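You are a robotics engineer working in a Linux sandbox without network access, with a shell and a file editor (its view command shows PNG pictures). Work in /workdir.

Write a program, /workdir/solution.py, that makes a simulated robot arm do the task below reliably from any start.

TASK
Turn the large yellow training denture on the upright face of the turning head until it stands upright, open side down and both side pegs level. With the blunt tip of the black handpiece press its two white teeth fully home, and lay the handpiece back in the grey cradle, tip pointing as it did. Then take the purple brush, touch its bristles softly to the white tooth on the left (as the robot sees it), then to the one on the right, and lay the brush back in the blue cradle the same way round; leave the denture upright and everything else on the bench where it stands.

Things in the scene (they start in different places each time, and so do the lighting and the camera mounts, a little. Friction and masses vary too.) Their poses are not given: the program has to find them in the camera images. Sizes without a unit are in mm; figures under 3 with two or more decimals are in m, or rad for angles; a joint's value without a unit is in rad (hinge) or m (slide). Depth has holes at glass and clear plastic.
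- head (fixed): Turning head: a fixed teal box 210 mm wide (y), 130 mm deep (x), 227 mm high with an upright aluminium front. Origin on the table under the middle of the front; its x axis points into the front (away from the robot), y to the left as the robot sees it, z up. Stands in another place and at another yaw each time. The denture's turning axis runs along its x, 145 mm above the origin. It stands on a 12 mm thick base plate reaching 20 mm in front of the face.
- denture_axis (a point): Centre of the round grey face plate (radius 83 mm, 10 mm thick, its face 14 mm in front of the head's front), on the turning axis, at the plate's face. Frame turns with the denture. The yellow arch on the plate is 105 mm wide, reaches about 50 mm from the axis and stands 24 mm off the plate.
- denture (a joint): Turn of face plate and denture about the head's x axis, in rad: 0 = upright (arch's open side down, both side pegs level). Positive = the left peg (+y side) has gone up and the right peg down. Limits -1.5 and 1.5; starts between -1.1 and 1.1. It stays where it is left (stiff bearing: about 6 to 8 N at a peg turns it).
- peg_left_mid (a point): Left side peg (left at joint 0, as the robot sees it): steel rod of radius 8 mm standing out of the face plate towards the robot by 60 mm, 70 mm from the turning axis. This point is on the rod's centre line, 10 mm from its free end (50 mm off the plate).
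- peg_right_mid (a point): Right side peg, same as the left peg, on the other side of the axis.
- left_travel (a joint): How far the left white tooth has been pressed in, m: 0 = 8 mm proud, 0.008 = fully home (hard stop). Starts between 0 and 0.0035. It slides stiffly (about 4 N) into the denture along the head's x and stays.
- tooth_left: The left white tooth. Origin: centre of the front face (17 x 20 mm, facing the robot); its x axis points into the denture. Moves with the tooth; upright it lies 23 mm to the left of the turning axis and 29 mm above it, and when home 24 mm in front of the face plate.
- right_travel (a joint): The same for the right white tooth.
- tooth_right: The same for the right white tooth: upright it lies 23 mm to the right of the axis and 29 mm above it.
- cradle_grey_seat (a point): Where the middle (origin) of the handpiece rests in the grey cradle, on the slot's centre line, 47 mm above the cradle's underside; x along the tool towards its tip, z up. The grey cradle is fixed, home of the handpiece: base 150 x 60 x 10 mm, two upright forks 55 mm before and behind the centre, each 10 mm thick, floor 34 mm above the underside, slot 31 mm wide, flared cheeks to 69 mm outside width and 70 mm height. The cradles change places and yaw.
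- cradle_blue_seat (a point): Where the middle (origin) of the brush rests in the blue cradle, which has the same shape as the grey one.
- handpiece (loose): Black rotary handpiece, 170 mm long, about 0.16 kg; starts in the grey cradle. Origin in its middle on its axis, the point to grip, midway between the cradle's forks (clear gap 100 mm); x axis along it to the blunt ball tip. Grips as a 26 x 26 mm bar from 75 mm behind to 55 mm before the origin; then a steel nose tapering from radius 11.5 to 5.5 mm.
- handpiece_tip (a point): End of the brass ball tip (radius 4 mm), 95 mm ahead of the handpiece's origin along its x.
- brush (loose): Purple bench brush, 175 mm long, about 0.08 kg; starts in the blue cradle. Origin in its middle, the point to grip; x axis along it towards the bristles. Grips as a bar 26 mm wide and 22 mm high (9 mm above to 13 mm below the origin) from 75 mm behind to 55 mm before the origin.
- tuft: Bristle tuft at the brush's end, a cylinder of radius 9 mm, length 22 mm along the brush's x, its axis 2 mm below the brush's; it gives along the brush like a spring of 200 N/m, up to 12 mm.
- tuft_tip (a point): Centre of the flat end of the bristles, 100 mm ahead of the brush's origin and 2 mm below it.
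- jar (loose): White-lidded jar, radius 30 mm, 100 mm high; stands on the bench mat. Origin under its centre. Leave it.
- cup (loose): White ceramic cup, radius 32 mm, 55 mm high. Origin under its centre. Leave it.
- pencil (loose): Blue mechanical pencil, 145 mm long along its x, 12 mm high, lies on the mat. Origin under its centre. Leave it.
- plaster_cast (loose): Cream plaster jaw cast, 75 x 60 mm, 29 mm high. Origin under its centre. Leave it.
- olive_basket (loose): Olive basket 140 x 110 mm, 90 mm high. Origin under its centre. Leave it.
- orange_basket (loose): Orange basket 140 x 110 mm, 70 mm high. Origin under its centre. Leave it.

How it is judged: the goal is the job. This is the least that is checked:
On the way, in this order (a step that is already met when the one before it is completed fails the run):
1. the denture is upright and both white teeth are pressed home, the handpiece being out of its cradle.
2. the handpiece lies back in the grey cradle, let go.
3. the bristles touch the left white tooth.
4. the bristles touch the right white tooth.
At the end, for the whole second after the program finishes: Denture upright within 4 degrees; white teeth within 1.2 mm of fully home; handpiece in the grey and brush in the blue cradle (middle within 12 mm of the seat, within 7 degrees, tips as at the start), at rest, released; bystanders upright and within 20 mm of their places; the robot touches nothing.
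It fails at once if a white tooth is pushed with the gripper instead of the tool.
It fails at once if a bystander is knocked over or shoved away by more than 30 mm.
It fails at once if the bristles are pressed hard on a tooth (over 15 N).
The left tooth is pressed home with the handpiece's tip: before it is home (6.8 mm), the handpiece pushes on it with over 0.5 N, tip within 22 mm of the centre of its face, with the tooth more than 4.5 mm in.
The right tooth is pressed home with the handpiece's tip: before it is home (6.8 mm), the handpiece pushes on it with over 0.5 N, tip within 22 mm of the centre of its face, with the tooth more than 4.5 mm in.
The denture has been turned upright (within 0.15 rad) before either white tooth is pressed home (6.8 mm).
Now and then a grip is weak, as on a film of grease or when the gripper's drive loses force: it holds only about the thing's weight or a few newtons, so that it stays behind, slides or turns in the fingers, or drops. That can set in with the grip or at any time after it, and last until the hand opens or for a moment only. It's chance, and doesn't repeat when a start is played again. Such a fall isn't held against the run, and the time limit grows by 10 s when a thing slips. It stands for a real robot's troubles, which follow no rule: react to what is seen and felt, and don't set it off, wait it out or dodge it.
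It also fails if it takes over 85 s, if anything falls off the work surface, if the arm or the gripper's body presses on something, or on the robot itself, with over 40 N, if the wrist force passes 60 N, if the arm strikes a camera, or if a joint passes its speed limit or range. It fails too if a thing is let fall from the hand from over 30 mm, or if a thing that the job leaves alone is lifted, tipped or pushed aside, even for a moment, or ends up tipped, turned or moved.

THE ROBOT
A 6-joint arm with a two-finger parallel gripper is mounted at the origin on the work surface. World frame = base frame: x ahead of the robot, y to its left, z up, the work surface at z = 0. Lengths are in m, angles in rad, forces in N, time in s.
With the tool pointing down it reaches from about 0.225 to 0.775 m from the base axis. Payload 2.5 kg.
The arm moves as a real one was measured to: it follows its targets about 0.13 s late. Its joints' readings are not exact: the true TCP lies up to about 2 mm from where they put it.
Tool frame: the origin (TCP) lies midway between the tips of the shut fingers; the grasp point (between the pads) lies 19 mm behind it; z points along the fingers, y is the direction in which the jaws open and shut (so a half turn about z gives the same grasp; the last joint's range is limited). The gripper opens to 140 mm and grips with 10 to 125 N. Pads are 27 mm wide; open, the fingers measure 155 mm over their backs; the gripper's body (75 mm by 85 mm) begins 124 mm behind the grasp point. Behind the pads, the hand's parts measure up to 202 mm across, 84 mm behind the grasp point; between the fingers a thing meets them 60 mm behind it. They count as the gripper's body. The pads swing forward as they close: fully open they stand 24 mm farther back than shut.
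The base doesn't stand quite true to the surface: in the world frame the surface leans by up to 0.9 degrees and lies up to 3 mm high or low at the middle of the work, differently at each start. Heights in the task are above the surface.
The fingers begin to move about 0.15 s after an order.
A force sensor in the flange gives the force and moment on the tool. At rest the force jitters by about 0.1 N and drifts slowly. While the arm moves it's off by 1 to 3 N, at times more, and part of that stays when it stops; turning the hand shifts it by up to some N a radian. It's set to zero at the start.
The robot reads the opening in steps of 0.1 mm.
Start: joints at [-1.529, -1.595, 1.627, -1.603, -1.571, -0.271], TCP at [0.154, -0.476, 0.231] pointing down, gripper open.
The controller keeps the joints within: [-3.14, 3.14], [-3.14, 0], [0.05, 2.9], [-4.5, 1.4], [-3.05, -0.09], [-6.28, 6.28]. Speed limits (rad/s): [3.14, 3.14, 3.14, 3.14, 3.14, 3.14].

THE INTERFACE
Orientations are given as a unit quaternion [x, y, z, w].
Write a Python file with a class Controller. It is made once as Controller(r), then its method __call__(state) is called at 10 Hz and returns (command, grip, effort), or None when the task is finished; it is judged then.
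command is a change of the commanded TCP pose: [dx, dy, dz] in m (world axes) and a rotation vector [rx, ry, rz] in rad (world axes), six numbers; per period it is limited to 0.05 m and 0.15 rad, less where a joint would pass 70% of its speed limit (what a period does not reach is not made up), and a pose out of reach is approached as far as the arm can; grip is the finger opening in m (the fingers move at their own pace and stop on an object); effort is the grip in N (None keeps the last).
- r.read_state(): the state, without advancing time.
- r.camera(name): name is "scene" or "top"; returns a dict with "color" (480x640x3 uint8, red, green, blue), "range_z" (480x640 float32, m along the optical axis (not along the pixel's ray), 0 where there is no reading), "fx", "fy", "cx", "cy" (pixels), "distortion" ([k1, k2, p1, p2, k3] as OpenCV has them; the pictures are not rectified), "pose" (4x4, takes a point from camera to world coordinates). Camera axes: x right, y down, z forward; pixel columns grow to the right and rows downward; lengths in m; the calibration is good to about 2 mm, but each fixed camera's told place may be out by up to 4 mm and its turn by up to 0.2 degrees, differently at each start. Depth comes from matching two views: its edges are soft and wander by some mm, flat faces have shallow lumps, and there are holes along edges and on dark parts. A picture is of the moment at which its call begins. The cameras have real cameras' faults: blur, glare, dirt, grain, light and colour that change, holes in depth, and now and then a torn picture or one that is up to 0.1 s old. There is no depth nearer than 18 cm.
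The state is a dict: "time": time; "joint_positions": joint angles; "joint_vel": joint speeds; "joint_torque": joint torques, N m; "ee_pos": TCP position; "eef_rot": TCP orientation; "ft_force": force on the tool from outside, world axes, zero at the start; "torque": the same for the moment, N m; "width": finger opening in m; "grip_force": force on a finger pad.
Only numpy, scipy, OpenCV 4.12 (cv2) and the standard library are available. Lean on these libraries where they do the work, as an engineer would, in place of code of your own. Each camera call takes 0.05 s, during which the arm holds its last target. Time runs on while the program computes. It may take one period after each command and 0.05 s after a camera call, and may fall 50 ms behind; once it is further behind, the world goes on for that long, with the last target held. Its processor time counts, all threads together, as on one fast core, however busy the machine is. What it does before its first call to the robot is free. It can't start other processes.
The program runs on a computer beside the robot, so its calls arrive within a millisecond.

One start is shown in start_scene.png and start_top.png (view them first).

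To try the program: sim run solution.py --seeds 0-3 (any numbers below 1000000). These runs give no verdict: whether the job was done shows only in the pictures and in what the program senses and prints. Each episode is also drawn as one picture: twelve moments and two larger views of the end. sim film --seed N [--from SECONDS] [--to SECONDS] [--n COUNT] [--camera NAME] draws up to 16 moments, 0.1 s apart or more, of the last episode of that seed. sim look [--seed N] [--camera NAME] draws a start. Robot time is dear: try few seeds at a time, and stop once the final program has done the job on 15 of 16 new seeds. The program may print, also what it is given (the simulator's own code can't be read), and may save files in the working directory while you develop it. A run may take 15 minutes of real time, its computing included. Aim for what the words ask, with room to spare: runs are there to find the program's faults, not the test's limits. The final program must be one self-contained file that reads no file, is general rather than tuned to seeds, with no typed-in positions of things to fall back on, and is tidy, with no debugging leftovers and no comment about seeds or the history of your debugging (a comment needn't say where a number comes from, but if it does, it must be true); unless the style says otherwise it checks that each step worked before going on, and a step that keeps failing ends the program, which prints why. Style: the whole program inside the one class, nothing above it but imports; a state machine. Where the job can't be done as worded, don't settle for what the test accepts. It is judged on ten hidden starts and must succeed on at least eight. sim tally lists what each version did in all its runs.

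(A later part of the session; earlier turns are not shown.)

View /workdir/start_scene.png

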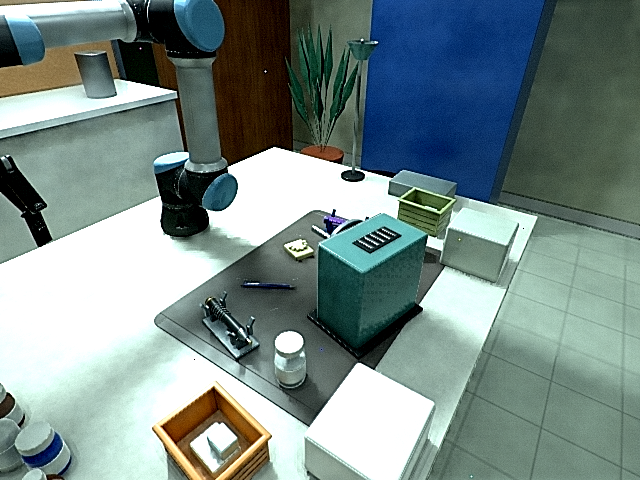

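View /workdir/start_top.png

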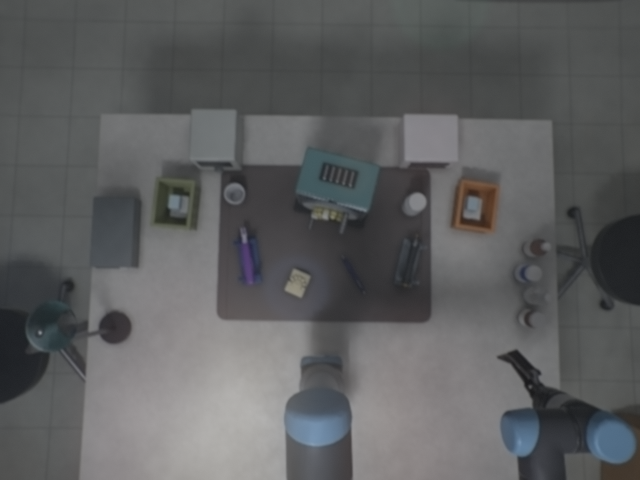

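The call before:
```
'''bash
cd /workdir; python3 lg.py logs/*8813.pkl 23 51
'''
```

```text
 23.1 carry     461.3  -55.5  154.2 |e -9.7 89.3  1.8 |F  -0.8   0.0  -2.5 |T -0.01  0.04  0.01 |w 24.0 g 59
 23.2 carry     458.1  -13.9  155.4 |e -11.9 83.3  1.7 |F   0.3   1.7  -1.3 |T -0.01  0.05  0.01 |w 24.0 g 59
 23.3 carry     454.9   26.6  156.6 |e -11.3 63.3  1.3 |F  -0.7   0.9  -2.7 |T  0.10  0.07  0.01 |w 24.0 g 59
 23.4 carry     451.8   61.4  157.6 |e -7.3 34.4  0.7 |F  -0.6   2.4  -2.0 |T  0.30  0.13  0.02 |w 24.0 g 59
 23.5 carry     449.6   83.9  158.3 |e -2.8 12.2  0.3 |F   0.5   2.9  -1.8 |T  0.34  0.12  0.00 |w 24.0 g 59
 23.6 carry     448.5   93.5  158.5 |e -0.6  2.9  0.2 |F   0.2   1.7  -1.2 |T  0.18  0.09  0.02 |w 24.0 g 59
 23.7 carry     448.3   95.9  158.5 |e  0.0  0.5  0.2 |F   0.9   0.6  -2.0 |T  0.04  0.05  0.01 |w 24.0 g 59
 23.8 appr      448.2   96.3  158.5 |e  6.2  0.1  0.2 |F   1.0   0.4  -2.0 |T -0.01  0.04  0.02 |w 24.0 g 59
 24.1 appr      449.2   96.3  158.5 |e 21.1  0.0  0.2 |F   0.3   0.3  -2.2 |T  0.01  0.15  0.02 |w 24.0 g 59
 24.2 appr      455.3   95.5  158.8 |e 30.9 -0.1  0.0 |F  -0.2   0.3  -0.9 |T  0.02  0.26  0.02 |w 24.0 g 59
 24.3 appr      468.2   93.7  159.1 |e 23.9 -0.1 -0.1 |F   0.8   1.2  -0.7 |T  0.01  0.11  0.03 |w 24.0 g 59
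 24.4 appr      481.8   91.7  159.1 |e 10.2  0.0  0.0 |F   1.5  -0.3  -2.1 |T -0.02 -0.12  0.02 |w 24.0 g 59
 24.5 appr      489.2   90.6  158.9 |e  2.7  0.1  0.2 |F   0.7   0.2  -1.7 |T -0.02 -0.11  0.03 |w 24.0 g 59
 24.6 appr      491.3   90.4  158.9 |e  0.7  0.0  0.3 |F   0.1   0.7  -2.1 |T -0.00  0.02  0.03 |w 24.0 g 59
 24.7 press     491.7   90.3  159.0 |e  1.0  0.0  0.2 |F   0.0   0.0   0.0 |T  0.00  0.05  0.03 |w 24.0 g 59
 24.8 press     491.9   90.3  159.0 |e  1.6  0.0  0.2 |F  -0.3   0.1   0.2 |T  0.00  0.07  0.03 |w 24.0 g 59
 24.9 press     492.5   90.2  159.1 |e  1.8  0.0  0.2 |F   0.3  -0.1   0.2 |T  0.00  0.05  0.02 |w 24.0 g 59
 25.0 press     493.3   90.1  159.1 |e  1.8 -0.0  0.2 |F   0.3   0.0   0.1 |T  0.00  0.04  0.02 |w 24.0 g 59
 25.1 press     494.1   90.0  159.1 |e  1.9  0.0  0.2 |F   0.3  -0.1   0.0 |T -0.00  0.05  0.02 |w 24.0 g 59
 25.2 press     494.8   89.9  159.1 |e  1.9 -0.0  0.2 |F  -0.1   0.1  -0.0 |T -0.00  0.06  0.02 |w 24.0 g 59
 25.3 press     495.6   89.8  159.1 |e  1.9  0.0  0.2 |F   0.2   0.1   0.2 |T  0.01  0.05  0.02 |w 24.0 g 59
 25.4 press     496.4   89.7  159.1 |e  1.9  0.0  0.2 |F   0.7   0.2   0.3 |T  0.01  0.05  0.02 |w 24.0 g 59
 25.5 press     497.2   89.6  159.1 |e  1.9 -0.0  0.2 |F   0.4   0.3   0.7 |T  0.00  0.04  0.02 |w 24.0 g 59
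 25.6 press     498.0   89.4  159.1 |e  1.9  0.0  0.2 |F   0.0   0.0   1.1 |T  0.02  0.05  0.03 |w 24.0 g 59
 25.7 press     498.8   89.3  159.1 |e  1.9  0.0  0.2 |F   0.6   0.2   0.6 |T  0.00  0.05  0.03 |w 24.0 g 59
 25.8 press     499.6   89.2  159.1 |e  1.9 -0.0  0.2 |F   0.2   0.2   0.1 |T -0.00  0.06  0.03 |w 24.0 g 59
 25.9 press     500.4   89.1  159.2 |e  1.9  0.0  0.2 |F   0.2   0.2  -0.3 |T  0.00  0.05  0.03 |w 24.0 g 59
 26.0 press     501.2   89.0  159.2 |e  1.9 -0.0  0.2 |F   0.2   0.4  -0.2 |T -0.00  0.06  0.03 |w 24.0 g 59
 26.1 press     502.0   88.9  159.2 |e  1.9 -0.0  0.2 |F   0.1   0.1   0.0 |T  0.00  0.06  0.02 |w 24.0 g 59
 26.2 press     502.8   88.8  159.2 |e  1.8  0.0  0.2 |F  -0.2   0.3  -0.6 |T  0.00  0.07  0.02 |w 24.0 g 59
 26.3 press     503.6   88.7  159.2 |e  1.9 -0.0  0.2 |F  -0.8   0.2  -0.1 |T -0.00  0.06  0.03 |w 24.0 g 59
 26.4 press     504.4   88.5  159.2 |e  1.9  0.0  0.2 |F  -0.0   0.3   0.2 |T  0.01  0.06  0.03 |w 24.0 g 59
 26.5 press     505.2   88.4  159.2 |e  1.8  0.0  0.2 |F   0.2   0.3  -0.0 |T  0.01  0.06  0.03 |w 24.0 g 59
 26.6 press     505.9   88.3  159.2 |e  1.9  0.0  0.2 |F   0.2   0.1  -0.2 |T  0.00  0.05  0.03 |w 24.0 g 59
 26.7 press     506.4   88.3  159.1 |e  2.1 -0.0  0.3 |F  -3.5  -0.0   0.6 |T -0.04  1.29  0.01 |w 24.0 g 59
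 26.8 press     507.1   88.2  159.1 |e  2.3 -0.0  0.3 |F  -3.5   0.2   0.2 |T -0.05  1.27  0.01 |w 24.0 g 59
 26.9 press     507.9   88.1  159.1 |e  2.3 -0.0  0.3 |F  -3.2  -0.2   0.6 |T -0.05  1.27  0.01 |w 24.0 g 59
 27.0 press     508.7   88.0  159.1 |e  2.3 -0.0  0.3 |F  -3.8  -0.4   0.2 |T -0.05  1.29  0.01 |w 24.0 g 59
 27.1 press     509.5   87.9  159.1 |e  2.3 -0.0  0.3 |F  -3.8  -0.2   0.8 |T -0.05  1.28  0.01 |w 24.0 g 59
 27.2 press     510.3   87.8  159.1 |e  2.3 -0.0  0.3 |F  -3.6  -0.6   0.7 |T -0.03  1.28  0.01 |w 24.0 g 59
 27.3 press     511.1   87.6  159.1 |e  2.3 -0.0  0.3 |F  -3.8  -0.1   0.6 |T -0.05  1.28  0.00 |w 24.0 g 59
 27.4 press     511.9   87.5  159.1 |e  2.3 -0.0  0.3 |F  -3.3  -0.2   0.7 |T -0.04  1.29  0.01 |w 24.0 g 59
 27.5 press     512.6   87.4  159.1 |e  2.3 -0.0  0.4 |F  -6.2  -0.2   1.0 |T -0.07  1.96  0.00 |w 24.0 g 59
 27.6 hold      512.9   87.4  158.9 |e  2.1 -0.1  0.5 |F -11.1  -0.2   2.1 |T -0.10  3.51 -0.00 |w 24.0 g 59
 27.7 hold      513.0   87.4  158.8 |e  1.9 -0.1  0.7 |F -14.7  -0.3   2.9 |T -0.13  4.61 -0.01 |w 24.0 g 59
 27.8 hold      513.1   87.4  158.7 |e  1.9 -0.1  0.8 |F -15.4  -0.3   3.1 |T -0.15  4.84 -0.02 |w 24.0 g 59
 27.9 hold      513.1   87.5  158.7 |e  1.8 -0.1  0.8 |F -15.5  -0.9   2.7 |T -0.14  4.88 -0.02 |w 24.0 g 59
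 28.0 back      513.1   87.5  158.7 |e -1.4 -0.1  0.8 |F -15.6  -0.5   2.6 |T -0.16  4.89 -0.03 |w 24.0 g 59
 28.1 back      512.9   87.5  158.8 |e -9.5 -0.1  0.7 |F  -9.1  -0.5   0.9 |T -0.05  2.88  0.01 |w 24.0 g 59
 28.2 back      510.9   87.7  159.1 |e -16.0 -0.0  0.3 |F   0.6  -0.1   0.5 |T -0.02 -0.11  0.03 |w 24.0 g 59
 28.3 back      504.2   88.6  159.1 |e -12.4  0.0  0.2 |F   1.5   1.5   0.2 |T -0.00  0.01  0.01 |w 24.0 g 59
 28.4 appr      497.1   89.6  159.1 |e -5.2 -3.2  0.1 |F   0.1   0.6  -0.3 |T  0.00  0.14  0.02 |w 24.0 g 59
 28.5 appr      493.1   89.6  159.1 |e -1.3 -14.2  0.1 |F  -0.3   0.6   0.4 |T  0.07  0.13  0.02 |w 24.0 g 59
 28.6 appr      491.5   86.1  159.1 |e -0.2 -27.1  0.1 |F  -0.4   2.2  -0.9 |T  0.17  0.07  0.02 |w 24.0 g 59
 28.7 appr      489.9   76.2  158.9 |e  0.0 -28.6  0.2 |F  -0.5   1.5  -1.7 |T  0.14  0.06  0.03 |w 24.0 g 59
 28.8 appr      488.0   62.3  158.7 |e  0.0 -17.8  0.2 |F   0.4   0.0  -0.6 |T -0.06  0.06  0.03 |w 24.0 g 59
 28.9 appr      486.5   51.3  158.6 |e  0.0 -6.6  0.1 |F  -0.1  -0.2   0.1 |T -0.16  0.05  0.03 |w 24.0 g 59
 29.0 appr      485.7   46.3  158.5 |e  0.1 -1.6  0.2 |F   0.2  -0.9  -0.0 |T -0.10  0.05  0.02 |w 24.0 g 59
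 29.1 appr      485.5   45.1  158.5 |e  0.1 -0.3  0.2 |F   0.7   0.5  -0.0 |T -0.02  0.04  0.02 |w 24.0 g 59
 29.2 press     485.4   44.8  158.5 |e  0.9 -0.1  0.2 |F   0.0   0.0   0.0 |T  0.01  0.04  0.02 |w 24.0 g 59
 29.3 press     485.6   44.8  158.5 |e  1.6 -0.0  0.2 |F  -0.5  -0.1   0.0 |T  0.00  0.06  0.03 |w 24.0 g 59
 29.4 press     486.1   44.7  158.5 |e  1.8 -0.0  0.2 |F  -0.2   0.1   0.3 |T  0.01  0.05  0.03 |w 24.0 g 59
 29.5 press     486.9   44.6  158.5 |e  1.8 -0.0  0.2 |F  -0.0   0.2   0.4 |T  0.01  0.05  0.03 |w 24.0 g 59
 29.6 press     487.7   44.5  158.5 |e  1.9 -0.0  0.2 |F  -0.5  -0.1   0.1 |T  0.01  0.04  0.03 |w 24.0 g 59
 29.7 press     488.5   44.3  158.5 |e  1.9 -0.0  0.2 |F  -1.1   0.1   0.1 |T -0.01  0.05  0.02 |w 24.0 g 59
 29.8 press     489.3   44.2  158.5 |e  1.9 -0.0  0.2 |F  -0.8  -0.3   0.2 |T  0.00  0.06  0.03 |w 24.0 g 59
 29.9 press     490.0   44.1  158.5 |e  1.9 -0.0  0.2 |F  -0.5  -0.3  -0.2 |T  0.00  0.07  0.03 |w 24.0 g 59
 30.0 press     490.8   44.0  158.5 |e  1.9 -0.0  0.2 |F  -0.8   0.0   0.6 |T  0.00  0.05  0.03 |w 24.0 g 59
 30.1 press     491.6   43.9  158.5 |e  1.9 -0.0  0.2 |F  -0.8  -0.2   0.2 |T  0.00  0.05  0.03 |w 24.0 g 59
 30.2 press     492.4   43.8  158.5 |e  1.9 -0.0  0.2 |F  -1.2  -0.1   0.7 |T  0.01  0.07  0.03 |w 24.0 g 59
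 30.3 press     493.2   43.7  158.5 |e  1.9 -0.0  0.2 |F  -1.0   0.1   0.6 |T  0.00  0.07  0.03 |w 24.0 g 59
 30.4 press     494.0   43.6  158.6 |e  1.9 -0.0  0.2 |F  -0.6  -0.2  -0.1 |T -0.00  0.06  0.02 |w 24.0 g 59
 30.5 press     494.8   43.5  158.6 |e  1.9 -0.0  0.2 |F  -0.9  -0.0   0.9 |T  0.01  0.06  0.03 |w 24.0 g 59
 30.6 press     495.6   43.3  158.6 |e  1.9 -0.0  0.2 |F  -0.6  -0.3   0.0 |T  0.01  0.06  0.03 |w 24.0 g 59
 30.7 press     496.4   43.2  158.6 |e  1.9 -0.0  0.2 |F  -1.0   0.4   0.3 |T  0.01  0.07  0.03 |w 24.0 g 59
 30.8 press     497.2   43.1  158.6 |e  1.8 -0.0  0.2 |F  -1.3  -0.5   0.1 |T  0.01  0.06  0.03 |w 24.0 g 59
 30.9 press     498.0   43.0  158.6 |e  1.9 -0.0  0.2 |F  -0.6  -0.3  -0.0 |T -0.00  0.06  0.03 |w 24.0 g 59
 31.0 press     498.8   42.9  158.6 |e  1.9 -0.0  0.2 |F  -0.9  -0.1   0.2 |T -0.00  0.06  0.03 |w 24.0 g 59
 31.1 press     499.5   42.8  158.6 |e  1.9 -0.0  0.2 |F  -0.5  -0.4  -0.1 |T -0.01  0.05  0.02 |w 24.0 g 59
 31.2 press     500.0   42.7  158.5 |e  2.2 -0.0  0.3 |F  -4.6  -0.5   0.9 |T -0.03  1.29  0.02 |w 24.0 g 59
 31.3 press     500.7   42.7  158.5 |e  2.3 -0.0  0.3 |F  -4.6  -0.5   1.1 |T -0.04  1.27  0.01 |w 24.0 g 59
 31.4 press     501.5   42.5  158.5 |e  2.3 -0.0  0.3 |F  -4.7  -0.2   1.6 |T -0.04  1.28  0.01 |w 24.0 g 59
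 31.5 press     502.3   42.4  158.5 |e  2.3 -0.0  0.3 |F  -4.6  -0.1   0.8 |T -0.04  1.29  0.01 |w 24.0 g 59
 31.6 press     503.1   42.3  158.5 |e  2.3 -0.0  0.3 |F  -4.9  -0.6   0.7 |T -0.03  1.28  0.02 |w 24.0 g 59
 31.7 press     503.9   42.2  158.5 |e  2.3 -0.0  0.3 |F  -4.7  -0.4   0.9 |T -0.03  1.28  0.01 |w 24.0 g 59
 31.8 press     504.7   42.1  158.5 |e  2.3 -0.0  0.3 |F  -4.9  -0.4   1.1 |T -0.03  1.29  0.02 |w 24.0 g 59
 31.9 press     505.5   42.0  158.5 |e  2.3 -0.0  0.3 |F  -4.7  -0.1   0.7 |T -0.03  1.29  0.02 |w 24.0 g 59
 32.0 press     506.3   41.9  158.6 |e  2.3 -0.0  0.3 |F  -6.1  -0.5   1.3 |T -0.03  1.71  0.02 |w 24.0 g 59
 32.1 hold      506.5   41.9  158.4 |e  2.0 -0.1  0.5 |F -11.6  -0.4   3.2 |T -0.07  3.34 -0.00 |w 24.0 g 59
 32.2 hold      506.7   41.9  158.2 |e  1.8 -0.1  0.7 |F -15.4  -0.4   3.6 |T -0.09  4.47 -0.01 |w 24.0 g 59
 32.3 hold      506.8   41.9  158.1 |e  1.8 -0.1  0.8 |F -16.0  -0.5   3.5 |T -0.11  4.68  0.00 |w 24.0 g 59
 32.4 hold      506.8   41.9  158.1 |e  1.8 -0.1  0.8 |F -15.9  -0.5   3.3 |T -0.11  4.72 -0.01 |w 24.0 g 59
 32.5 back      506.8   41.9  158.1 |e -1.4 -0.1  0.8 |F -16.0  -0.4   3.3 |T -0.11  4.73 -0.01 |w 24.0 g 59
 32.6 back      506.6   41.9  158.2 |e -9.6 -0.1  0.7 |F  -9.3  -0.3   1.5 |T -0.05  2.70  0.01 |w 24.0 g 59
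 32.7 back      504.5   42.1  158.6 |e -16.0  0.0  0.3 |F   0.5  -0.4   1.1 |T -0.01 -0.12  0.03 |w 24.0 g 59
 32.8 back      497.8   43.0  158.6 |e -12.4  0.0  0.2 |F  -0.6  -1.3   0.4 |T -0.00  0.03  0.02 |w 24.0 g 59
 32.9 return    490.7   44.0  158.5 |e -11.1 -0.0  0.1 |F  -1.1  -0.0   0.1 |T  0.01  0.13  0.03 |w 24.0 g 59
 33.0 return    485.8   44.7  158.5 |e -27.5  0.0  0.1 |F   0.3   0.6  -0.3 |T  0.01  0.01  0.02 |w 24.0 g 59
 33.1 return    477.8   45.8  158.4 |e -31.4 -19.1 -0.3 |F   0.5  -0.9   0.5 |T -0.01 -0.25  0.02 |w 24.0 g 59
 33.2 return    461.9   44.7  158.2 |e -6.4 -57.3 -1.3 |F  -0.7   1.9  -0.3 |T  0.37  0.14  0.02 |w 24.0 g 59
 33.3 return    450.1   28.4  157.6 |e 10.7 -81.6 -1.9 |F  -3.0   2.6  -0.8 |T  0.54  0.47  0.03 |w 24.0 g 59
 33.4 return    450.3   -6.2  156.4 |e 13.2 -89.4 -2.1 |F   0.2   0.6  -1.9 |T  0.14  0.14  0.03 |w 24.0 g 59
 33.5 return    454.1  -46.9  155.0 |e 11.2 -91.4 -2.1 |F   0.7   0.4   0.1 |T  0.05  0.07  0.03 |w 24.0 g 59
 33.6 return    458.6  -89.0  153.7 |e  8.4 -92.1 -2.1 |F  -0.3   0.2   0.5 |T  0.02  0.05  0.02 |w 24.0 g 59
 33.7 return    463.2 -131.3  152.4 |e  5.4 -92.4 -2.1 |F  -1.7   0.8  -0.8 |T  0.02  0.05  0.03 |w 24.0 g 59
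 33.8 return    467.8 -173.6  151.1 |e  2.0 -86.6 -8.1 |F  -1.8  -0.0   1.8 |T  0.02  0.06  0.03 |w 24.0 g 59
 33.9 return    472.3 -215.2  148.9 |e -1.5 -45.1 -43.0 |F  -3.5  -0.8   1.3 |T -0.12  0.05  0.03 |w 24.0 g 59
 34.0 return    475.9 -248.1  138.4 |e -2.2 -11.9 -54.3 |F  -2.5  -3.9   3.1 |T -0.74  0.06  0.04 |w 24.0 g 59
 34.1 return    476.2 -257.8  111.5 |e -0.9 -2.2 -33.3 |F  -1.1  -1.0  -1.4 |T -0.15  0.10  0.03 |w 24.0 g 59
 34.2 return    475.8 -259.1   89.9 |e  0.1 -0.8 -11.8 |F  -2.0  -0.6  -1.8 |T -0.01  0.10  0.04 |w 24.0 g 59
 34.3 return    475.7 -259.3   80.7 |e  0.3 -0.5 -2.5 |F  -1.1  -0.4  -1.0 |T  0.01  0.06  0.02 |w 24.0 g 59
 34.4 return    475.9 -259.5   78.4 |e  0.2 -0.3 -0.3 |F  -1.1  -0.4  -0.1 |T  0.01  0.07  0.03 |w 24.0 g 59
 34.5 seat      476.0 -259.6   78.1 |e  0.1 -0.2 -0.6 |F   0.0   0.0   0.0 |T  0.01  0.06  0.02 |w 24.0 g 59
 34.6 seat      476.0 -259.7   77.9 |e  0.0 -0.1 -3.2 |F   0.3   0.0   0.5 |T  0.02  0.06  0.03 |w 24.0 g 59
 34.7 seat      476.1 -259.7   77.0 |e -0.1 -0.1 -7.0 |F  -0.2  -0.3   0.9 |T  0.01  0.06  0.03 |w 24.0 g 59
 34.8 seat      476.1 -259.7   74.5 |e -0.1 -0.1 -10.0 |F  -0.3   0.1   1.0 |T  0.01  0.06  0.04 |w 24.0 g 59
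 34.9 seat      476.1 -259.7   70.3 |e -0.1 -0.2 -11.2 |F   0.2   0.1   0.3 |T  0.02  0.07  0.03 |w 24.0 g 59
 35.0 seat      476.1 -259.7   65.2 |e -0.1 -0.2 -11.5 |F   0.4  -0.4   0.8 |T  0.00  0.06  0.03 |w 24.0 g 59
 35.1 seat      476.1 -259.6   59.8 |e -0.1 -0.2 -11.6 |F   0.1  -0.3   0.6 |T -0.00  0.07  0.03 |w 24.0 g 59
 35.2 seat      476.0 -259.7   54.3 |e -0.1 -0.2 -11.6 |F  -0.3  -0.6   0.9 |T  0.01  0.06  0.03 |w 24.0 g 59
 35.3 seat      476.3 -260.0   49.3 |e -0.3  0.1 -12.0 |F  -1.2  -3.9   1.1 |T -1.05  0.25  0.07 |w 24.0 g 59
 35.4 seat      476.2 -260.0   43.7 |e -0.1  0.2 -11.0 |F   0.5  -2.9   1.5 |T -0.77  0.07  0.08 |w 24.0 g 59
 35.5 seat      476.1 -260.0   38.3 |e -0.1  0.2 -8.4 |F   0.3  -2.6   0.3 |T -0.69  0.07  0.08 |w 24.0 g 59
 35.6 seat      476.1 -260.0   33.8 |e -0.0  0.2 -4.6 |F   0.1  -2.3   0.5 |T -0.78  0.06  0.08 |w 24.0 g 59
 35.7 seat      476.1 -260.0   30.8 |e  0.1  0.2 -1.6 |F  -0.5  -2.6   0.7 |T -0.79  0.07  0.08 |w 24.0 g 59
 35.8 seat      476.1 -260.0   29.5 |e  0.1  0.2 -0.4 |F  -0.7  -2.2   0.4 |T -0.73  0.09  0.08 |w 24.0 g 59
 35.9 seat      476.1 -260.0   29.2 |e  0.1  0.2 -0.0 |F  -0.2  -2.7   1.1 |T -0.68  0.09  0.07 |w 24.0 g 59
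 36.0 release   476.1 -260.0   29.2 |e  0.1  0.2  0.0 |F  -0.3  -2.3   0.7 |T -0.66  0.09  0.08 |w 24.0 g 59
 36.1 release   476.1 -260.0   29.1 |e  0.1  0.2  0.0 |F  -0.3  -2.3   0.6 |T -0.65  0.11  0.07 |w 24.0 g 59
 36.2 release   476.1 -259.8   29.1 |e  0.0  0.1  0.0 |F  -0.1  -0.6   2.5 |T  0.03  0.08  0.03 |w 34.0 g 0
 36.3 release   476.1 -259.8   29.2 |e  0.0  0.0  0.0 |F   0.3  -0.4   2.7 |T  0.02  0.07  0.03 |w 58.3 g 0
 36.4 release   476.1 -259.7   29.2 |e -0.0 -0.0  0.0 |F  -0.1  -0.3   2.7 |T  0.01  0.07  0.02 |w 60.0 g 0
 36.5 release   476.1 -259.7   29.2 |e  0.0 -0.0  0.0 |F  -0.0  -0.3   2.5 |T  0.01  0.08  0.04 |w 60.0 g 0
 36.6 release   476.1 -259.8   29.2 |e  0.1  0.0  5.9 |F  -0.0  -0.1   2.2 |T  0.02  0.07  0.03 |w 60.0 g 0
 36.7 release   476.0 -259.7   30.1 |e  0.5  0.1 26.5 |F   0.5  -0.3   1.9 |T  0.02  0.08  0.03 |w 60.0 g 0
 36.8 release   475.8 -259.5   36.8 |e  1.1  0.2 56.9 |F  -0.5   0.5   0.2 |T  0.02  0.08  0.03 |w 60.0 g 0
 36.9 release   476.0 -259.6   56.2 |e  1.2  0.6 74.5 |F  -1.2   0.4   1.2 |T  0.03  0.08  0.02 |w 60.0 g 0
 37.0 release   476.5 -260.1   88.5 |e  0.6  1.0 63.8 |F   1.2   0.6   2.3 |T  0.00  0.06  0.03 |w 60.0 g 0
< truncated 100 characters >0.0 g 0
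 37.2 tobrush   476.9 -260.4  145.6 |e  0.5  6.8 12.5 |F   0.0  -0.5   4.4 |T  0.00  0.08  0.03 |w 60.0 g 0
 37.3 tobrush   476.5 -259.1  155.3 |e  3.6 27.0  2.4 |F  -0.1  -1.1   2.5 |T -0.08  0.09  0.02 |w 60.0 g 0
 37.4 tobrush   475.9 -251.9  157.5 |e  8.0 56.9 -0.4 |F  -0.4  -1.2   1.5 |T -0.22  0.12  0.04 |w 60.0 g 0
 37.5 tobrush   475.1 -231.8  157.7 |e 10.2 80.3 -1.3 |F  -0.4  -1.6   1.2 |T -0.27  0.11  0.04 |w 60.0 g 0
 37.6 tobrush   473.9 -198.1  157.6 |e  9.5 90.3 -1.7 |F  -1.4  -2.3   1.8 |T -0.15  0.09  0.03 |w 60.0 g 0
 37.7 tobrush   472.3 -157.0  157.5 |e  7.5 93.0 -1.8 |F   1.0  -0.4   3.6 |T -0.02  0.08  0.03 |w 60.0 g 0
 37.8 tobrush   470.4 -114.0  157.1 |e  5.3 93.6 -1.9 |F   2.7   1.5   2.4 |T  0.01  0.05  0.03 |w 60.0 g 0
 37.9 tobrush   468.4  -70.6  156.8 |e  3.1 93.8 -1.9 |F   0.7  -1.9   5.0 |T -0.00  0.05  0.02 |w 60.0 g 0
 38.0 tobrush   466.3  -27.2  156.4 |e  1.0 93.9 -1.8 |F   0.1  -0.5   2.6 |T  0.01  0.06  0.03 |w 60.0 g 0
 38.1 tobrush   464.3   16.2  156.0 |e -1.2 94.0 -1.8 |F  -1.0   0.9   3.2 |T  0.01  0.05  0.03 |w 60.0 g 0
 38.2 tobrush   462.2   59.7  155.6 |e -3.3 94.1 -1.8 |F   0.2   2.0   3.4 |T -0.01  0.05  0.02 |w 60.0 g 0
 38.3 tobrush   460.1  103.0  155.3 |e -5.4 94.1 -1.8 |F   0.8   0.1   3.6 |T -0.00  0.06  0.02 |w 60.0 g 0
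 38.4 tobrush   458.0  146.4  155.0 |e -7.5 94.1 -1.9 |F   1.3   0.7   3.3 |T -0.00  0.07  0.02 |w 60.0 g 0
 38.5 tobrush   456.0  189.8  154.7 |e -9.3 89.3 -6.5 |F   0.5   0.4   1.9 |T -0.01  0.06  0.03 |w 60.0 g 0
 38.6 tobrush   453.9  232.5  153.7 |e -7.1 46.2 -42.6 |F   1.7  -0.1   2.3 |T  0.06  0.06  0.02 |w 60.0 g 0
 38.7 tobrush   452.6  266.7  144.9 |e -4.2 11.9 -55.2 |F   1.3   2.5   8.1 |T  0.56  0.12  0.02 |w 60.0 g 0
 38.8 tobrush   451.1  277.2  118.0 |e -1.5  1.8 -34.2 |F   0.6   1.0   1.4 |T  0.15  0.09  0.02 |w 60.0 g 0
 38.9 tobrush   450.1  279.0   96.0 |e -0.0  0.4 -13.4 |F   0.6   0.4  -0.3 |T  0.02  0.07  0.02 |w 60.0 g 0
 39.0 tobrush   450.0  279.4   86.4 |e  0.2  0.1 -8.0 |F   0.5   0.0   1.4 |T  0.01  0.06  0.02 |w 60.0 g 0
 39.1 tobrush   450.3  279.5   82.8 |e -0.1 -0.1 -11.5 |F   1.0   0.0   2.4 |T  0.02  0.05  0.03 |w 60.0 g 0
 39.2 tobrush   450.4  279.6   78.5 |e -0.3 -0.2 -15.6 |F   0.8  -0.1   4.1 |T  0.00  0.06  0.02 |w 60.0 g 0
 39.3 tobrush   450.4  279.6   72.0 |e -0.3 -0.3 -17.4 |F   0.8   0.0   3.1 |T  0.00  0.06  0.03 |w 60.0 g 0
 39.4 tobrush   450.4  279.6   64.1 |e -0.3 -0.3 -17.9 |F   0.3   0.1   3.3 |T  0.01  0.06  0.03 |w 60.0 g 0
 39.5 tobrush   450.4  279.5   55.9 |e -0.3 -0.2 -16.8 |F   1.0  -0.1   2.6 |T  0.01  0.05  0.02 |w 60.0 g 0
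 39.6 tobrush   450.3  279.5   47.7 |e -0.2 -0.2 -12.8 |F  -0.3  -0.2   2.2 |T  0.01  0.06  0.03 |w 60.0 g 0
 39.7 tobrush   450.3  279.5   40.8 |e -0.0 -0.1 -7.0 |F   0.9  -0.8   2.4 |T  0.01  0.05  0.02 |w 60.0 g 0
 39.8 tobrush   450.2  279.5   36.2 |e  0.0  0.0 -2.5 |F   0.7  -0.8   2.6 |T  0.00  0.06  0.03 |w 60.0 g 0
 39.9 tobrush   450.2  279.5   34.3 |e  0.1  0.0 -0.5 |F  -0.2  -0.1   2.4 |T  0.01  0.08  0.02 |w 60.0 g 0
 40.0 tobrush   450.3  279.5   33.8 |e  0.0  0.0 -0.1 |F   0.4   0.0   2.6 |T  0.01  0.06  0.02 |w 60.0 g 0
 40.1 clasp     450.3  279.5   33.8 |e  0.0 -0.0 -0.0 |F   0.0   0.0   0.0 |T  0.01  0.06  0.03 |w 60.0 g 0
 40.2 clasp     450.3  279.5   33.7 |e  0.0 -0.0  0.0 |F   0.2   0.1   0.0 |T  0.01  0.06  0.03 |w 60.0 g 0
 40.3 clasp     450.3  279.5   33.7 |e -0.0 -0.0  0.0 |F   0.3   0.0  -0.1 |T  0.01  0.06  0.03 |w 50.1 g 0
 40.4 clasp     450.3  279.5   33.7 |e -0.0 -0.2 -0.0 |F  -1.8  -4.3  10.4 |T -0.49  0.45 -0.13 |w 25.6 g 11
 40.5 clasp     450.4  279.5   33.8 |e -0.1 -0.2 -0.1 |F   0.7  -0.1   0.6 |T  0.09  0.01  0.02 |w 25.6 g 11
 40.6 clasp     450.3  279.4   33.8 |e -0.1 -0.1 -0.1 |F   0.2  -0.0   0.4 |T  0.10  0.03  0.02 |w 25.6 g 11
 40.7 clasp     450.3  279.4   33.8 |e -0.0 -0.1 -0.0 |F   0.2   0.0   0.2 |T  0.11  0.02  0.02 |w 25.6 g 11
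 40.8 clasp     450.3  279.4   33.8 |e -0.1 -0.1 -0.1 |F   0.2   0.0   0.4 |T  0.10  0.03  0.03 |w 25.6 g 11
 40.9 clasp     450.3  279.4   33.8 |e -0.0 -0.1 -0.0 |F   0.3  -0.1   0.5 |T  0.11  0.03  0.02 |w 25.6 g 11
 41.0 clasp     450.3  279.4   33.8 |e -0.0 -0.1 -0.1 |F   0.6   0.1   0.1 |T  0.12  0.04  0.03 |w 25.6 g 11
 41.1 clasp     450.3  279.4   33.8 |e -0.0 -0.1 -0.1 |F   0.1   0.1   0.2 |T  0.12  0.04  0.02 |w 25.6 g 11
 41.2 clasp     450.3  279.4   33.8 |e -0.0 -0.0 -0.0 |F   0.2   0.0   0.6 |T  0.11  0.04  0.01 |w 25.6 g 11
 41.3 clasp     450.3  279.4   33.8 |e -0.1 -0.1 -0.1 |F   0.2  -0.1   0.1 |T  0.12  0.04  0.02 |w 25.6 g 11
 41.4 clasp     450.3  279.4   33.8 |e -0.0 -0.1 -0.1 |F   0.2   0.1   0.2 |T  0.11  0.05  0.02 |w 25.6 g 11
 41.5 firm      450.3  279.4   33.8 |e -0.0 -0.1 -0.1 |F   0.2   0.1   0.5 |T  0.12  0.05  0.02 |w 25.6 g 11
 41.6 firm      450.3  279.4   33.8 |e -0.0 -0.1 -0.1 |F   0.3  -0.2   0.0 |T  0.12  0.05  0.02 |w 25.6 g 11
 41.7 firm      450.3  279.4   33.8 |e -0.0 -0.1 -0.1 |F   0.4   0.1   0.2 |T  0.12  0.05  0.03 |w 25.6 g 11
 41.8 firm      450.3  279.4   33.8 |e -0.0 -0.1 -0.1 |F  -0.2   0.0   0.0 |T  0.12  0.06  0.02 |w 25.6 g 11
 41.9 lift      450.3  279.4   33.8 |e -0.0 -0.0  1.3 |F   0.3   0.5   0.2 |T  0.13  0.06  0.02 |w 25.6 g 11
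 42.0 lift      450.2  279.3   33.9 |e  0.2  0.1  6.2 |F  -0.0  -0.2  -1.5 |T  0.01  0.07  0.02 |w 25.6 g 10
 42.1 lift      450.1  279.3   35.5 |e  0.3  0.2 13.3 |F   0.1  -0.7  -1.3 |T -0.02  0.08  0.02 |w 25.6 g 10
 42.2 lift      450.1  279.3   40.0 |e  0.4  0.3 18.7 |F   0.6  -1.0  -1.2 |T -0.01  0.08  0.02 |w 23.5 g 65
 42.3 lift      450.2  279.3   47.7 |e  0.4  0.3 21.0 |F  -0.1  -0.5  -2.5 |T -0.00  0.07  0.02 |w 23.5 g 65
 42.4 lift      450.2  279.3   57.2 |e  0.3  0.3 21.6 |F   0.4  -0.0  -1.4 |T -0.01  0.08  0.02 |w 23.5 g 65
 42.5 lift      450.3  279.3   67.1 |e  0.2  0.2 20.3 |F   0.5  -0.4  -1.7 |T -0.00  0.07  0.03 |w 23.5 g 65
 42.6 lift      450.3  279.3   76.8 |e  0.1  0.2 15.5 |F   1.4  -0.3  -1.9 |T -0.01  0.07  0.02 |w 23.5 g 65
 42.7 lift      450.4  279.4   85.3 |e  0.0  0.0  8.5 |F   0.8   0.1  -1.5 |T  0.00  0.07  0.02 |w 23.5 g 65
 42.8 lift      450.4  279.4   90.7 |e -0.1 -0.0  3.0 |F   0.2   0.5  -1.2 |T  0.01  0.07  0.03 |w 23.5 g 65
 42.9 lift      450.3  279.4   93.0 |e -0.1 -0.0  0.7 |F   0.1  -1.1  -1.2 |T -0.01  0.08  0.01 |w 23.5 g 65
 43.0 lift      450.3  279.3   93.6 |e  0.0  0.0  0.2 |F   0.3  -0.4  -1.7 |T -0.00  0.08  0.02 |w 23.5 g 65
 43.1 lift      450.2  279.3   93.6 |e  0.0  0.0  0.1 |F   0.1  -0.1  -1.5 |T -0.01  0.07  0.02 |w 23.5 g 65
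 43.2 carry     450.2  279.3   93.7 |e  0.1  0.1  5.7 |F   0.5  -0.4  -1.9 |T -0.00  0.09  0.03 |w 23.5 g 65
 43.3 carry     450.1  279.3   94.5 |e  0.5  0.4 25.0 |F  -0.0  -0.8  -2.5 |T -0.01  0.08  0.02 |w 23.5 g 65
 43.4 carry     449.9  279.2  100.8 |e  1.0  0.2 52.9 |F  -0.1   0.0  -4.4 |T -0.01  0.09  0.02 |w 23.5 g 65
 43.5 carry     450.1  279.2  119.0 |e  4.1 -40.2 36.2 |F   1.6  -1.2  -3.4 |T  0.00  0.09  0.03 |w 23.5 g 65
 43.6 carry     451.0  272.4  144.1 |e  5.7 -74.1 12.7 |F   0.5   3.2   0.9 |T  0.65  0.09  0.03 |w 23.5 g 65
 43.7 carry     449.9  242.1  153.1 |e  6.6 -84.2  5.0 |F  -0.5   2.8  -2.5 |T  0.17  0.08  0.02 |w 23.5 g 65
 43.8 carry     448.5  203.6  155.6 |e  6.6 -80.5  3.3 |F   1.3   1.9   1.1 |T  0.03  0.07  0.03 |w 23.5 g 65
 43.9 carry     447.0  164.5  156.9 |e  5.0 -61.7  2.3 |F   0.4  -1.0  -2.1 |T -0.08  0.06  0.03 |w 23.5 g 65
 44.0 carry     445.4  130.9  157.8 |e  2.6 -33.7  1.2 |F   0.0  -0.4  -0.9 |T -0.23  0.04  0.02 |w 23.5 g 65
 44.1 carry     444.2  109.2  158.3 |e  0.9 -12.1  0.4 |F   0.5  -2.5  -1.1 |T -0.28  0.04  0.02 |w 23.5 g 65
 44.2 carry     443.7  100.0  158.6 |e  0.1 -2.9  0.1 |F   0.6  -0.2  -1.8 |T -0.15  0.05  0.02 |w 23.5 g 65
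 44.3 carry     443.5   97.6  158.6 |e  0.0 -0.5  0.1 |F   0.8  -0.3  -1.1 |T -0.03  0.05  0.02 |w 23.5 g 65
 44.4 appr      443.4   97.2  158.6 |e  6.1 -0.1  0.1 |F   0.7  -0.2  -0.9 |T -0.00  0.06  0.02 |w 23.5 g 65
 44.7 appr      444.4   97.0  158.6 |e 21.0 -0.0  0.1 |F  -0.1  -0.0  -1.3 |T  0.01  0.15  0.02 |w 23.5 g 65
 44.8 appr      450.4   96.2  158.8 |e 30.8 -0.1 -0.1 |F  -0.9   0.6  -2.0 |T  0.02  0.25  0.02 |w 23.5 g 65
 44.9 appr      463.4   94.4  159.1 |e 23.9 -0.1 -0.2 |F  -1.3   0.2  -0.9 |T -0.00  0.12  0.02 |w 23.5 g 65
 45.0 appr      476.9   92.4  159.1 |e 10.2  0.0 -0.1 |F   0.7  -0.0  -2.2 |T -0.01 -0.07  0.03 |w 23.5 g 65
 45.1 appr      484.3   91.3  159.0 |e  2.7  0.1  0.1 |F   0.6   0.3  -1.9 |T  0.00 -0.06  0.03 |w 23.5 g 65
 45.2 appr      486.4   91.0  159.0 |e  0.6  0.0  0.1 |F   0.3   0.1  -1.8 |T -0.00  0.05  0.03 |w 23.5 g 65
 45.3 press     486.8   91.0  159.0 |e  1.0  0.0  0.1 |F   0.0   0.0   0.0 |T -0.01  0.07  0.02 |w 23.5 g 65
 45.4 press     487.0   91.0  159.1 |e  1.5 -0.0  0.1 |F  -0.1   0.6   0.2 |T -0.00  0.09  0.03 |w 23.5 g 65
 45.5 press     487.6   90.9  159.1 |e  1.7 -0.0  0.1 |F  -0.0   0.2   0.3 |T -0.00  0.08  0.03 |w 23.5 g 65
 45.6 press     488.4   90.8  159.1 |e  1.8  0.0  0.1 |F  -0.1  -0.1  -0.0 |T -0.01  0.07  0.02 |w 23.5 g 65
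 45.7 press     489.2   90.7  159.1 |e  1.8 -0.0  0.1 |F   0.4   0.1   0.1 |T  0.00  0.07  0.03 |w 23.5 g 65
 45.8 press     490.0   90.6  159.1 |e  1.8 -0.0  0.1 |F   0.2   0.8   0.0 |T  0.00  0.08  0.02 |w 23.5 g 65
 45.9 press     490.8   90.5  159.1 |e  1.8  0.0  0.1 |F   0.4   0.6   0.6 |T -0.01  0.06  0.03 |w 23.5 g 65
 46.0 press     491.6   90.4  159.1 |e  1.8 -0.0  0.1 |F  -0.2   0.5   0.2 |T -0.01  0.07  0.02 |w 23.5 g 65
 46.1 press     492.3   90.2  159.1 |e  1.8 -0.0  0.1 |F   0.6   0.4   0.3 |T  0.00  0.08  0.01 |w 23.5 g 65
 46.2 press     493.1   90.1  159.2 |e  1.8 -0.0  0.1 |F  -0.1   1.1   0.3 |T -0.00  0.08  0.02 |w 23.5 g 65
 46.3 press     493.9   90.0  159.2 |e  1.8 -0.0  0.1 |F   0.2   0.1  -0.1 |T -0.01  0.07  0.03 |w 23.5 g 65
 46.4 press     494.7   89.9  159.2 |e  1.8  0.0  0.1 |F   0.2   0.2   0.2 |T -0.02  0.09  0.02 |w 23.5 g 65
 46.5 press     495.5   89.8  159.2 |e  1.8  0.0  0.1 |F   0.0   0.2  -0.1 |T -0.00  0.08  0.01 |w 23.5 g 65
 46.6 press     496.3   89.7  159.2 |e  1.8 -0.0  0.1 |F   0.6   0.3  -0.2 |T -0.01  0.08  0.02 |w 23.5 g 65
 46.7 press     497.1   89.6  159.2 |e  1.8 -0.0  0.1 |F   0.4  -0.1  -0.1 |T -0.01  0.08  0.02 |w 23.5 g 65
 46.8 press     497.9   89.5  159.2 |e  1.8 -0.0  0.1 |F   0.0   0.6   0.0 |T -0.01  0.08  0.02 |w 23.5 g 65
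 46.9 press     498.7   89.3  159.2 |e  1.8 -0.0  0.1 |F  -0.4   0.6  -0.2 |T -0.00  0.07  0.03 |w 23.5 g 65
 47.0 press     499.5   89.2  159.2 |e  1.8  0.0  0.1 |F  -0.1   0.4  -0.1 |T -0.00  0.08  0.02 |w 23.5 g 65
 47.1 press     500.3   89.1  159.2 |e  1.8  0.0  0.1 |F   0.1   0.7  -0.0 |T -0.00  0.08  0.02 |w 23.5 g 65
 47.2 press     501.0   89.0  159.2 |e  1.8 -0.0  0.1 |F  -0.1   0.3   0.4 |T  0.00  0.13  0.02 |w 23.5 g 65
 47.3 press     501.8   88.9  159.2 |e  1.8  0.0  0.1 |F  -0.0   0.7   1.1 |T  0.01  0.18  0.02 |w 23.5 g 65
 47.4 press     502.6   88.8  159.2 |e  1.8 -0.0  0.1 |F  -0.1   0.3   0.5 |T -0.00  0.23  0.03 |w 23.5 g 65
 47.5 press     503.4   88.7  159.2 |e  1.9  0.0  0.1 |F  -0.2   0.3  -0.2 |T -0.01  0.29  0.02 |w 23.5 g 65
 47.6 press     504.1   88.6  159.2 |e  1.9 -0.0  0.1 |F  -0.3   0.5   0.0 |T -0.00  0.33  0.03 |w 23.5 g 65
 47.7 press     504.9   88.5  159.2 |e  1.9 -0.0  0.2 |F  -0.5   0.7   0.2 |T -0.01  0.39  0.03 |w 23.5 g 65
 47.8 press     505.7   88.4  159.2 |e  1.9 -0.0  0.2 |F  -0.8   0.4  -0.1 |T -0.01  0.45  0.02 |w 23.5 g 65
 47.9 press     506.4   88.3  159.2 |e  2.0 -0.0  0.2 |F  -0.8   0.7  -0.3 |T -0.02  0.51  0.03 |w 23.5 g 65
 48.0 hold      507.2   88.2  159.2 |e  1.2 -0.0  0.2 |F  -1.6   0.4  -0.2 |T -0.02  0.57  0.03 |w 23.5 g 65
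 48.1 hold      507.8   88.1  159.2 |e  0.5 -0.0  0.2 |F  -1.6   0.8  -0.1 |T  0.00  0.60  0.03 |w 23.5 g 65
 48.2 hold      508.0   88.1  159.2 |e  0.3 -0.0  0.2 |F  -1.6   0.7  -0.2 |T -0.01  0.62  0.03 |w 23.5 g 65
 48.3 hold      508.1   88.0  159.2 |e  0.3 -0.0  0.2 |F  -1.4   0.7  -0.2 |T -0.02  0.62  0.02 |w 23.5 g 65
 48.4 back      508.1   88.0  159.2 |e -2.7 -0.0  0.2 |F  -1.3   1.0  -0.1 |T -0.01  0.63  0.02 |w 23.5 g 65
 48.5 back      507.6   88.1  159.2 |e -10.0 -0.0  0.2 |F  -1.4   1.0  -0.0 |T  0.03  0.53  0.04 |w 23.5 g 65
 48.6 back      504.7   88.5  159.1 |e -14.9 -0.0  0.2 |F  -0.2   0.4   0.4 |T  0.06  0.25  0.04 |w 23.5 g 65
 48.7 back      498.5   89.4  159.2 |e -11.6  0.0  0.1 |F   0.9   1.0  -0.5 |T -0.00  0.03  0.02 |w 23.5 g 65
 48.8 appr      491.9   90.3  159.2 |e -4.9 -3.2  0.0 |F   0.4   0.3   0.9 |T  0.00  0.12  0.02 |w 23.5 g 65
 48.9 appr      488.2   90.3  159.2 |e -1.3 -14.2 -0.0 |F   0.3   0.3   0.5 |T  0.05  0.12  0.02 |w 23.5 g 65
 49.0 appr      486.6   86.8  159.1 |e -0.2 -27.1 -0.0 |F   0.8   0.8   0.9 |T  0.14  0.08  0.02 |w 23.5 g 65
 49.1 appr      485.0   76.9  158.9 |e -0.1 -28.6  0.1 |F   0.3   1.3  -0.1 |T  0.12  0.07  0.02 |w 23.5 g 65
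 49.2 appr      483.1   63.0  158.7 |e -0.1 -17.8  0.1 |F   0.6   0.6   0.0 |T -0.05  0.06  0.02 |w 23.5 g 65
 49.3 appr      481.6   52.0  158.6 |e -0.1 -6.6  0.0 |F   0.2   0.1  -0.0 |T -0.14  0.07  0.02 |w 23.5 g 65
 49.4 appr      480.8   47.0  158.5 |e  0.0 -1.6  0.1 |F   1.3   0.2   0.9 |T -0.08  0.05  0.02 |w 23.5 g 65
 49.5 appr      480.6   45.7  158.5 |e  0.0 -0.3  0.1 |F   0.5   0.7   0.3 |T -0.02  0.06  0.03 |w 23.5 g 65
 49.6 press     480.6   45.5  158.5 |e  0.8 -0.1  0.1 |F   0.0   0.0   0.0 |T  0.00  0.07  0.03 |w 23.5 g 65
 49.7 press     480.7   45.4  158.5 |e  1.5 -0.0  0.1 |F   0.4   0.2   0.1 |T  0.01  0.07  0.03 |w 23.5 g 65
 49.8 press     481.3   45.4  158.5 |e  1.7 -0.0  0.1 |F   0.8  -0.0  -0.2 |T  0.00  0.05  0.02 |w 23.5 g 65
 49.9 press     482.0   45.3  158.5 |e  1.8 -0.0  0.1 |F   0.7  -0.1   0.2 |T  0.01  0.05  0.02 |w 23.5 g 65
 50.0 press     482.8   45.1  158.5 |e  1.8 -0.0  0.1 |F   0.6  -0.2   0.1 |T -0.01  0.07  0.02 |w 23.5 g 65
 50.1 press     483.6   45.0  158.5 |e  1.8 -0.0  0.1 |F  -0.2  -0.8  -0.4 |T -0.01  0.07  0.02 |w 23.5 g 65
 50.2 press     484.4   44.9  158.6 |e  1.8 -0.0  0.1 |F   0.2  -0.9   0.4 |T -0.02  0.06  0.02 |w 23.5 g 65
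 50.3 press     485.2   44.8  158.6 |e  1.8 -0.0  0.1 |F   0.0   0.2   0.6 |T -0.00  0.07  0.02 |w 23.5 g 65
 50.4 press     486.0   44.7  158.6 |e  1.8 -0.0  0.1 |F   0.0  -0.4   0.0 |T -0.01  0.07  0.02 |w 23.5 g 65
 50.5 press     486.7   44.6  158.6 |e  1.8 -0.0  0.1 |F  -0.0  -0.1   0.4 |T -0.01  0.07  0.02 |w 23.5 g 65
 50.6 press     487.5   44.5  158.6 |e  1.8 -0.0  0.1 |F   0.0  -0.0   0.2 |T -0.00  0.07  0.02 |w 23.5 g 65
 50.7 press     488.3   44.4  158.6 |e  1.8 -0.0  0.1 |F  -0.2   0.3  -0.1 |T  0.00  0.08  0.04 |w 23.5 g 65
 50.8 press     489.1   44.3  158.6 |e  1.8 -0.0  0.1 |F  -0.2  -0.4   0.1 |T -0.01  0.08  0.03 |w 23.5 g 65
 50.9 press     489.9   44.1  158.6 |e  1.8 -0.0  0.1 |F  -0.4  -0.2   0.0 |T -0.00  0.08  0.03 |w 23.5 g 65
 51.0 press     490.7   44.0  158.6 |e  1.8 -0.0  0.1 |F  -0.5  -0.1  -0.3 |T -0.01  0.08  0.02 |w 23.5 g 65
```

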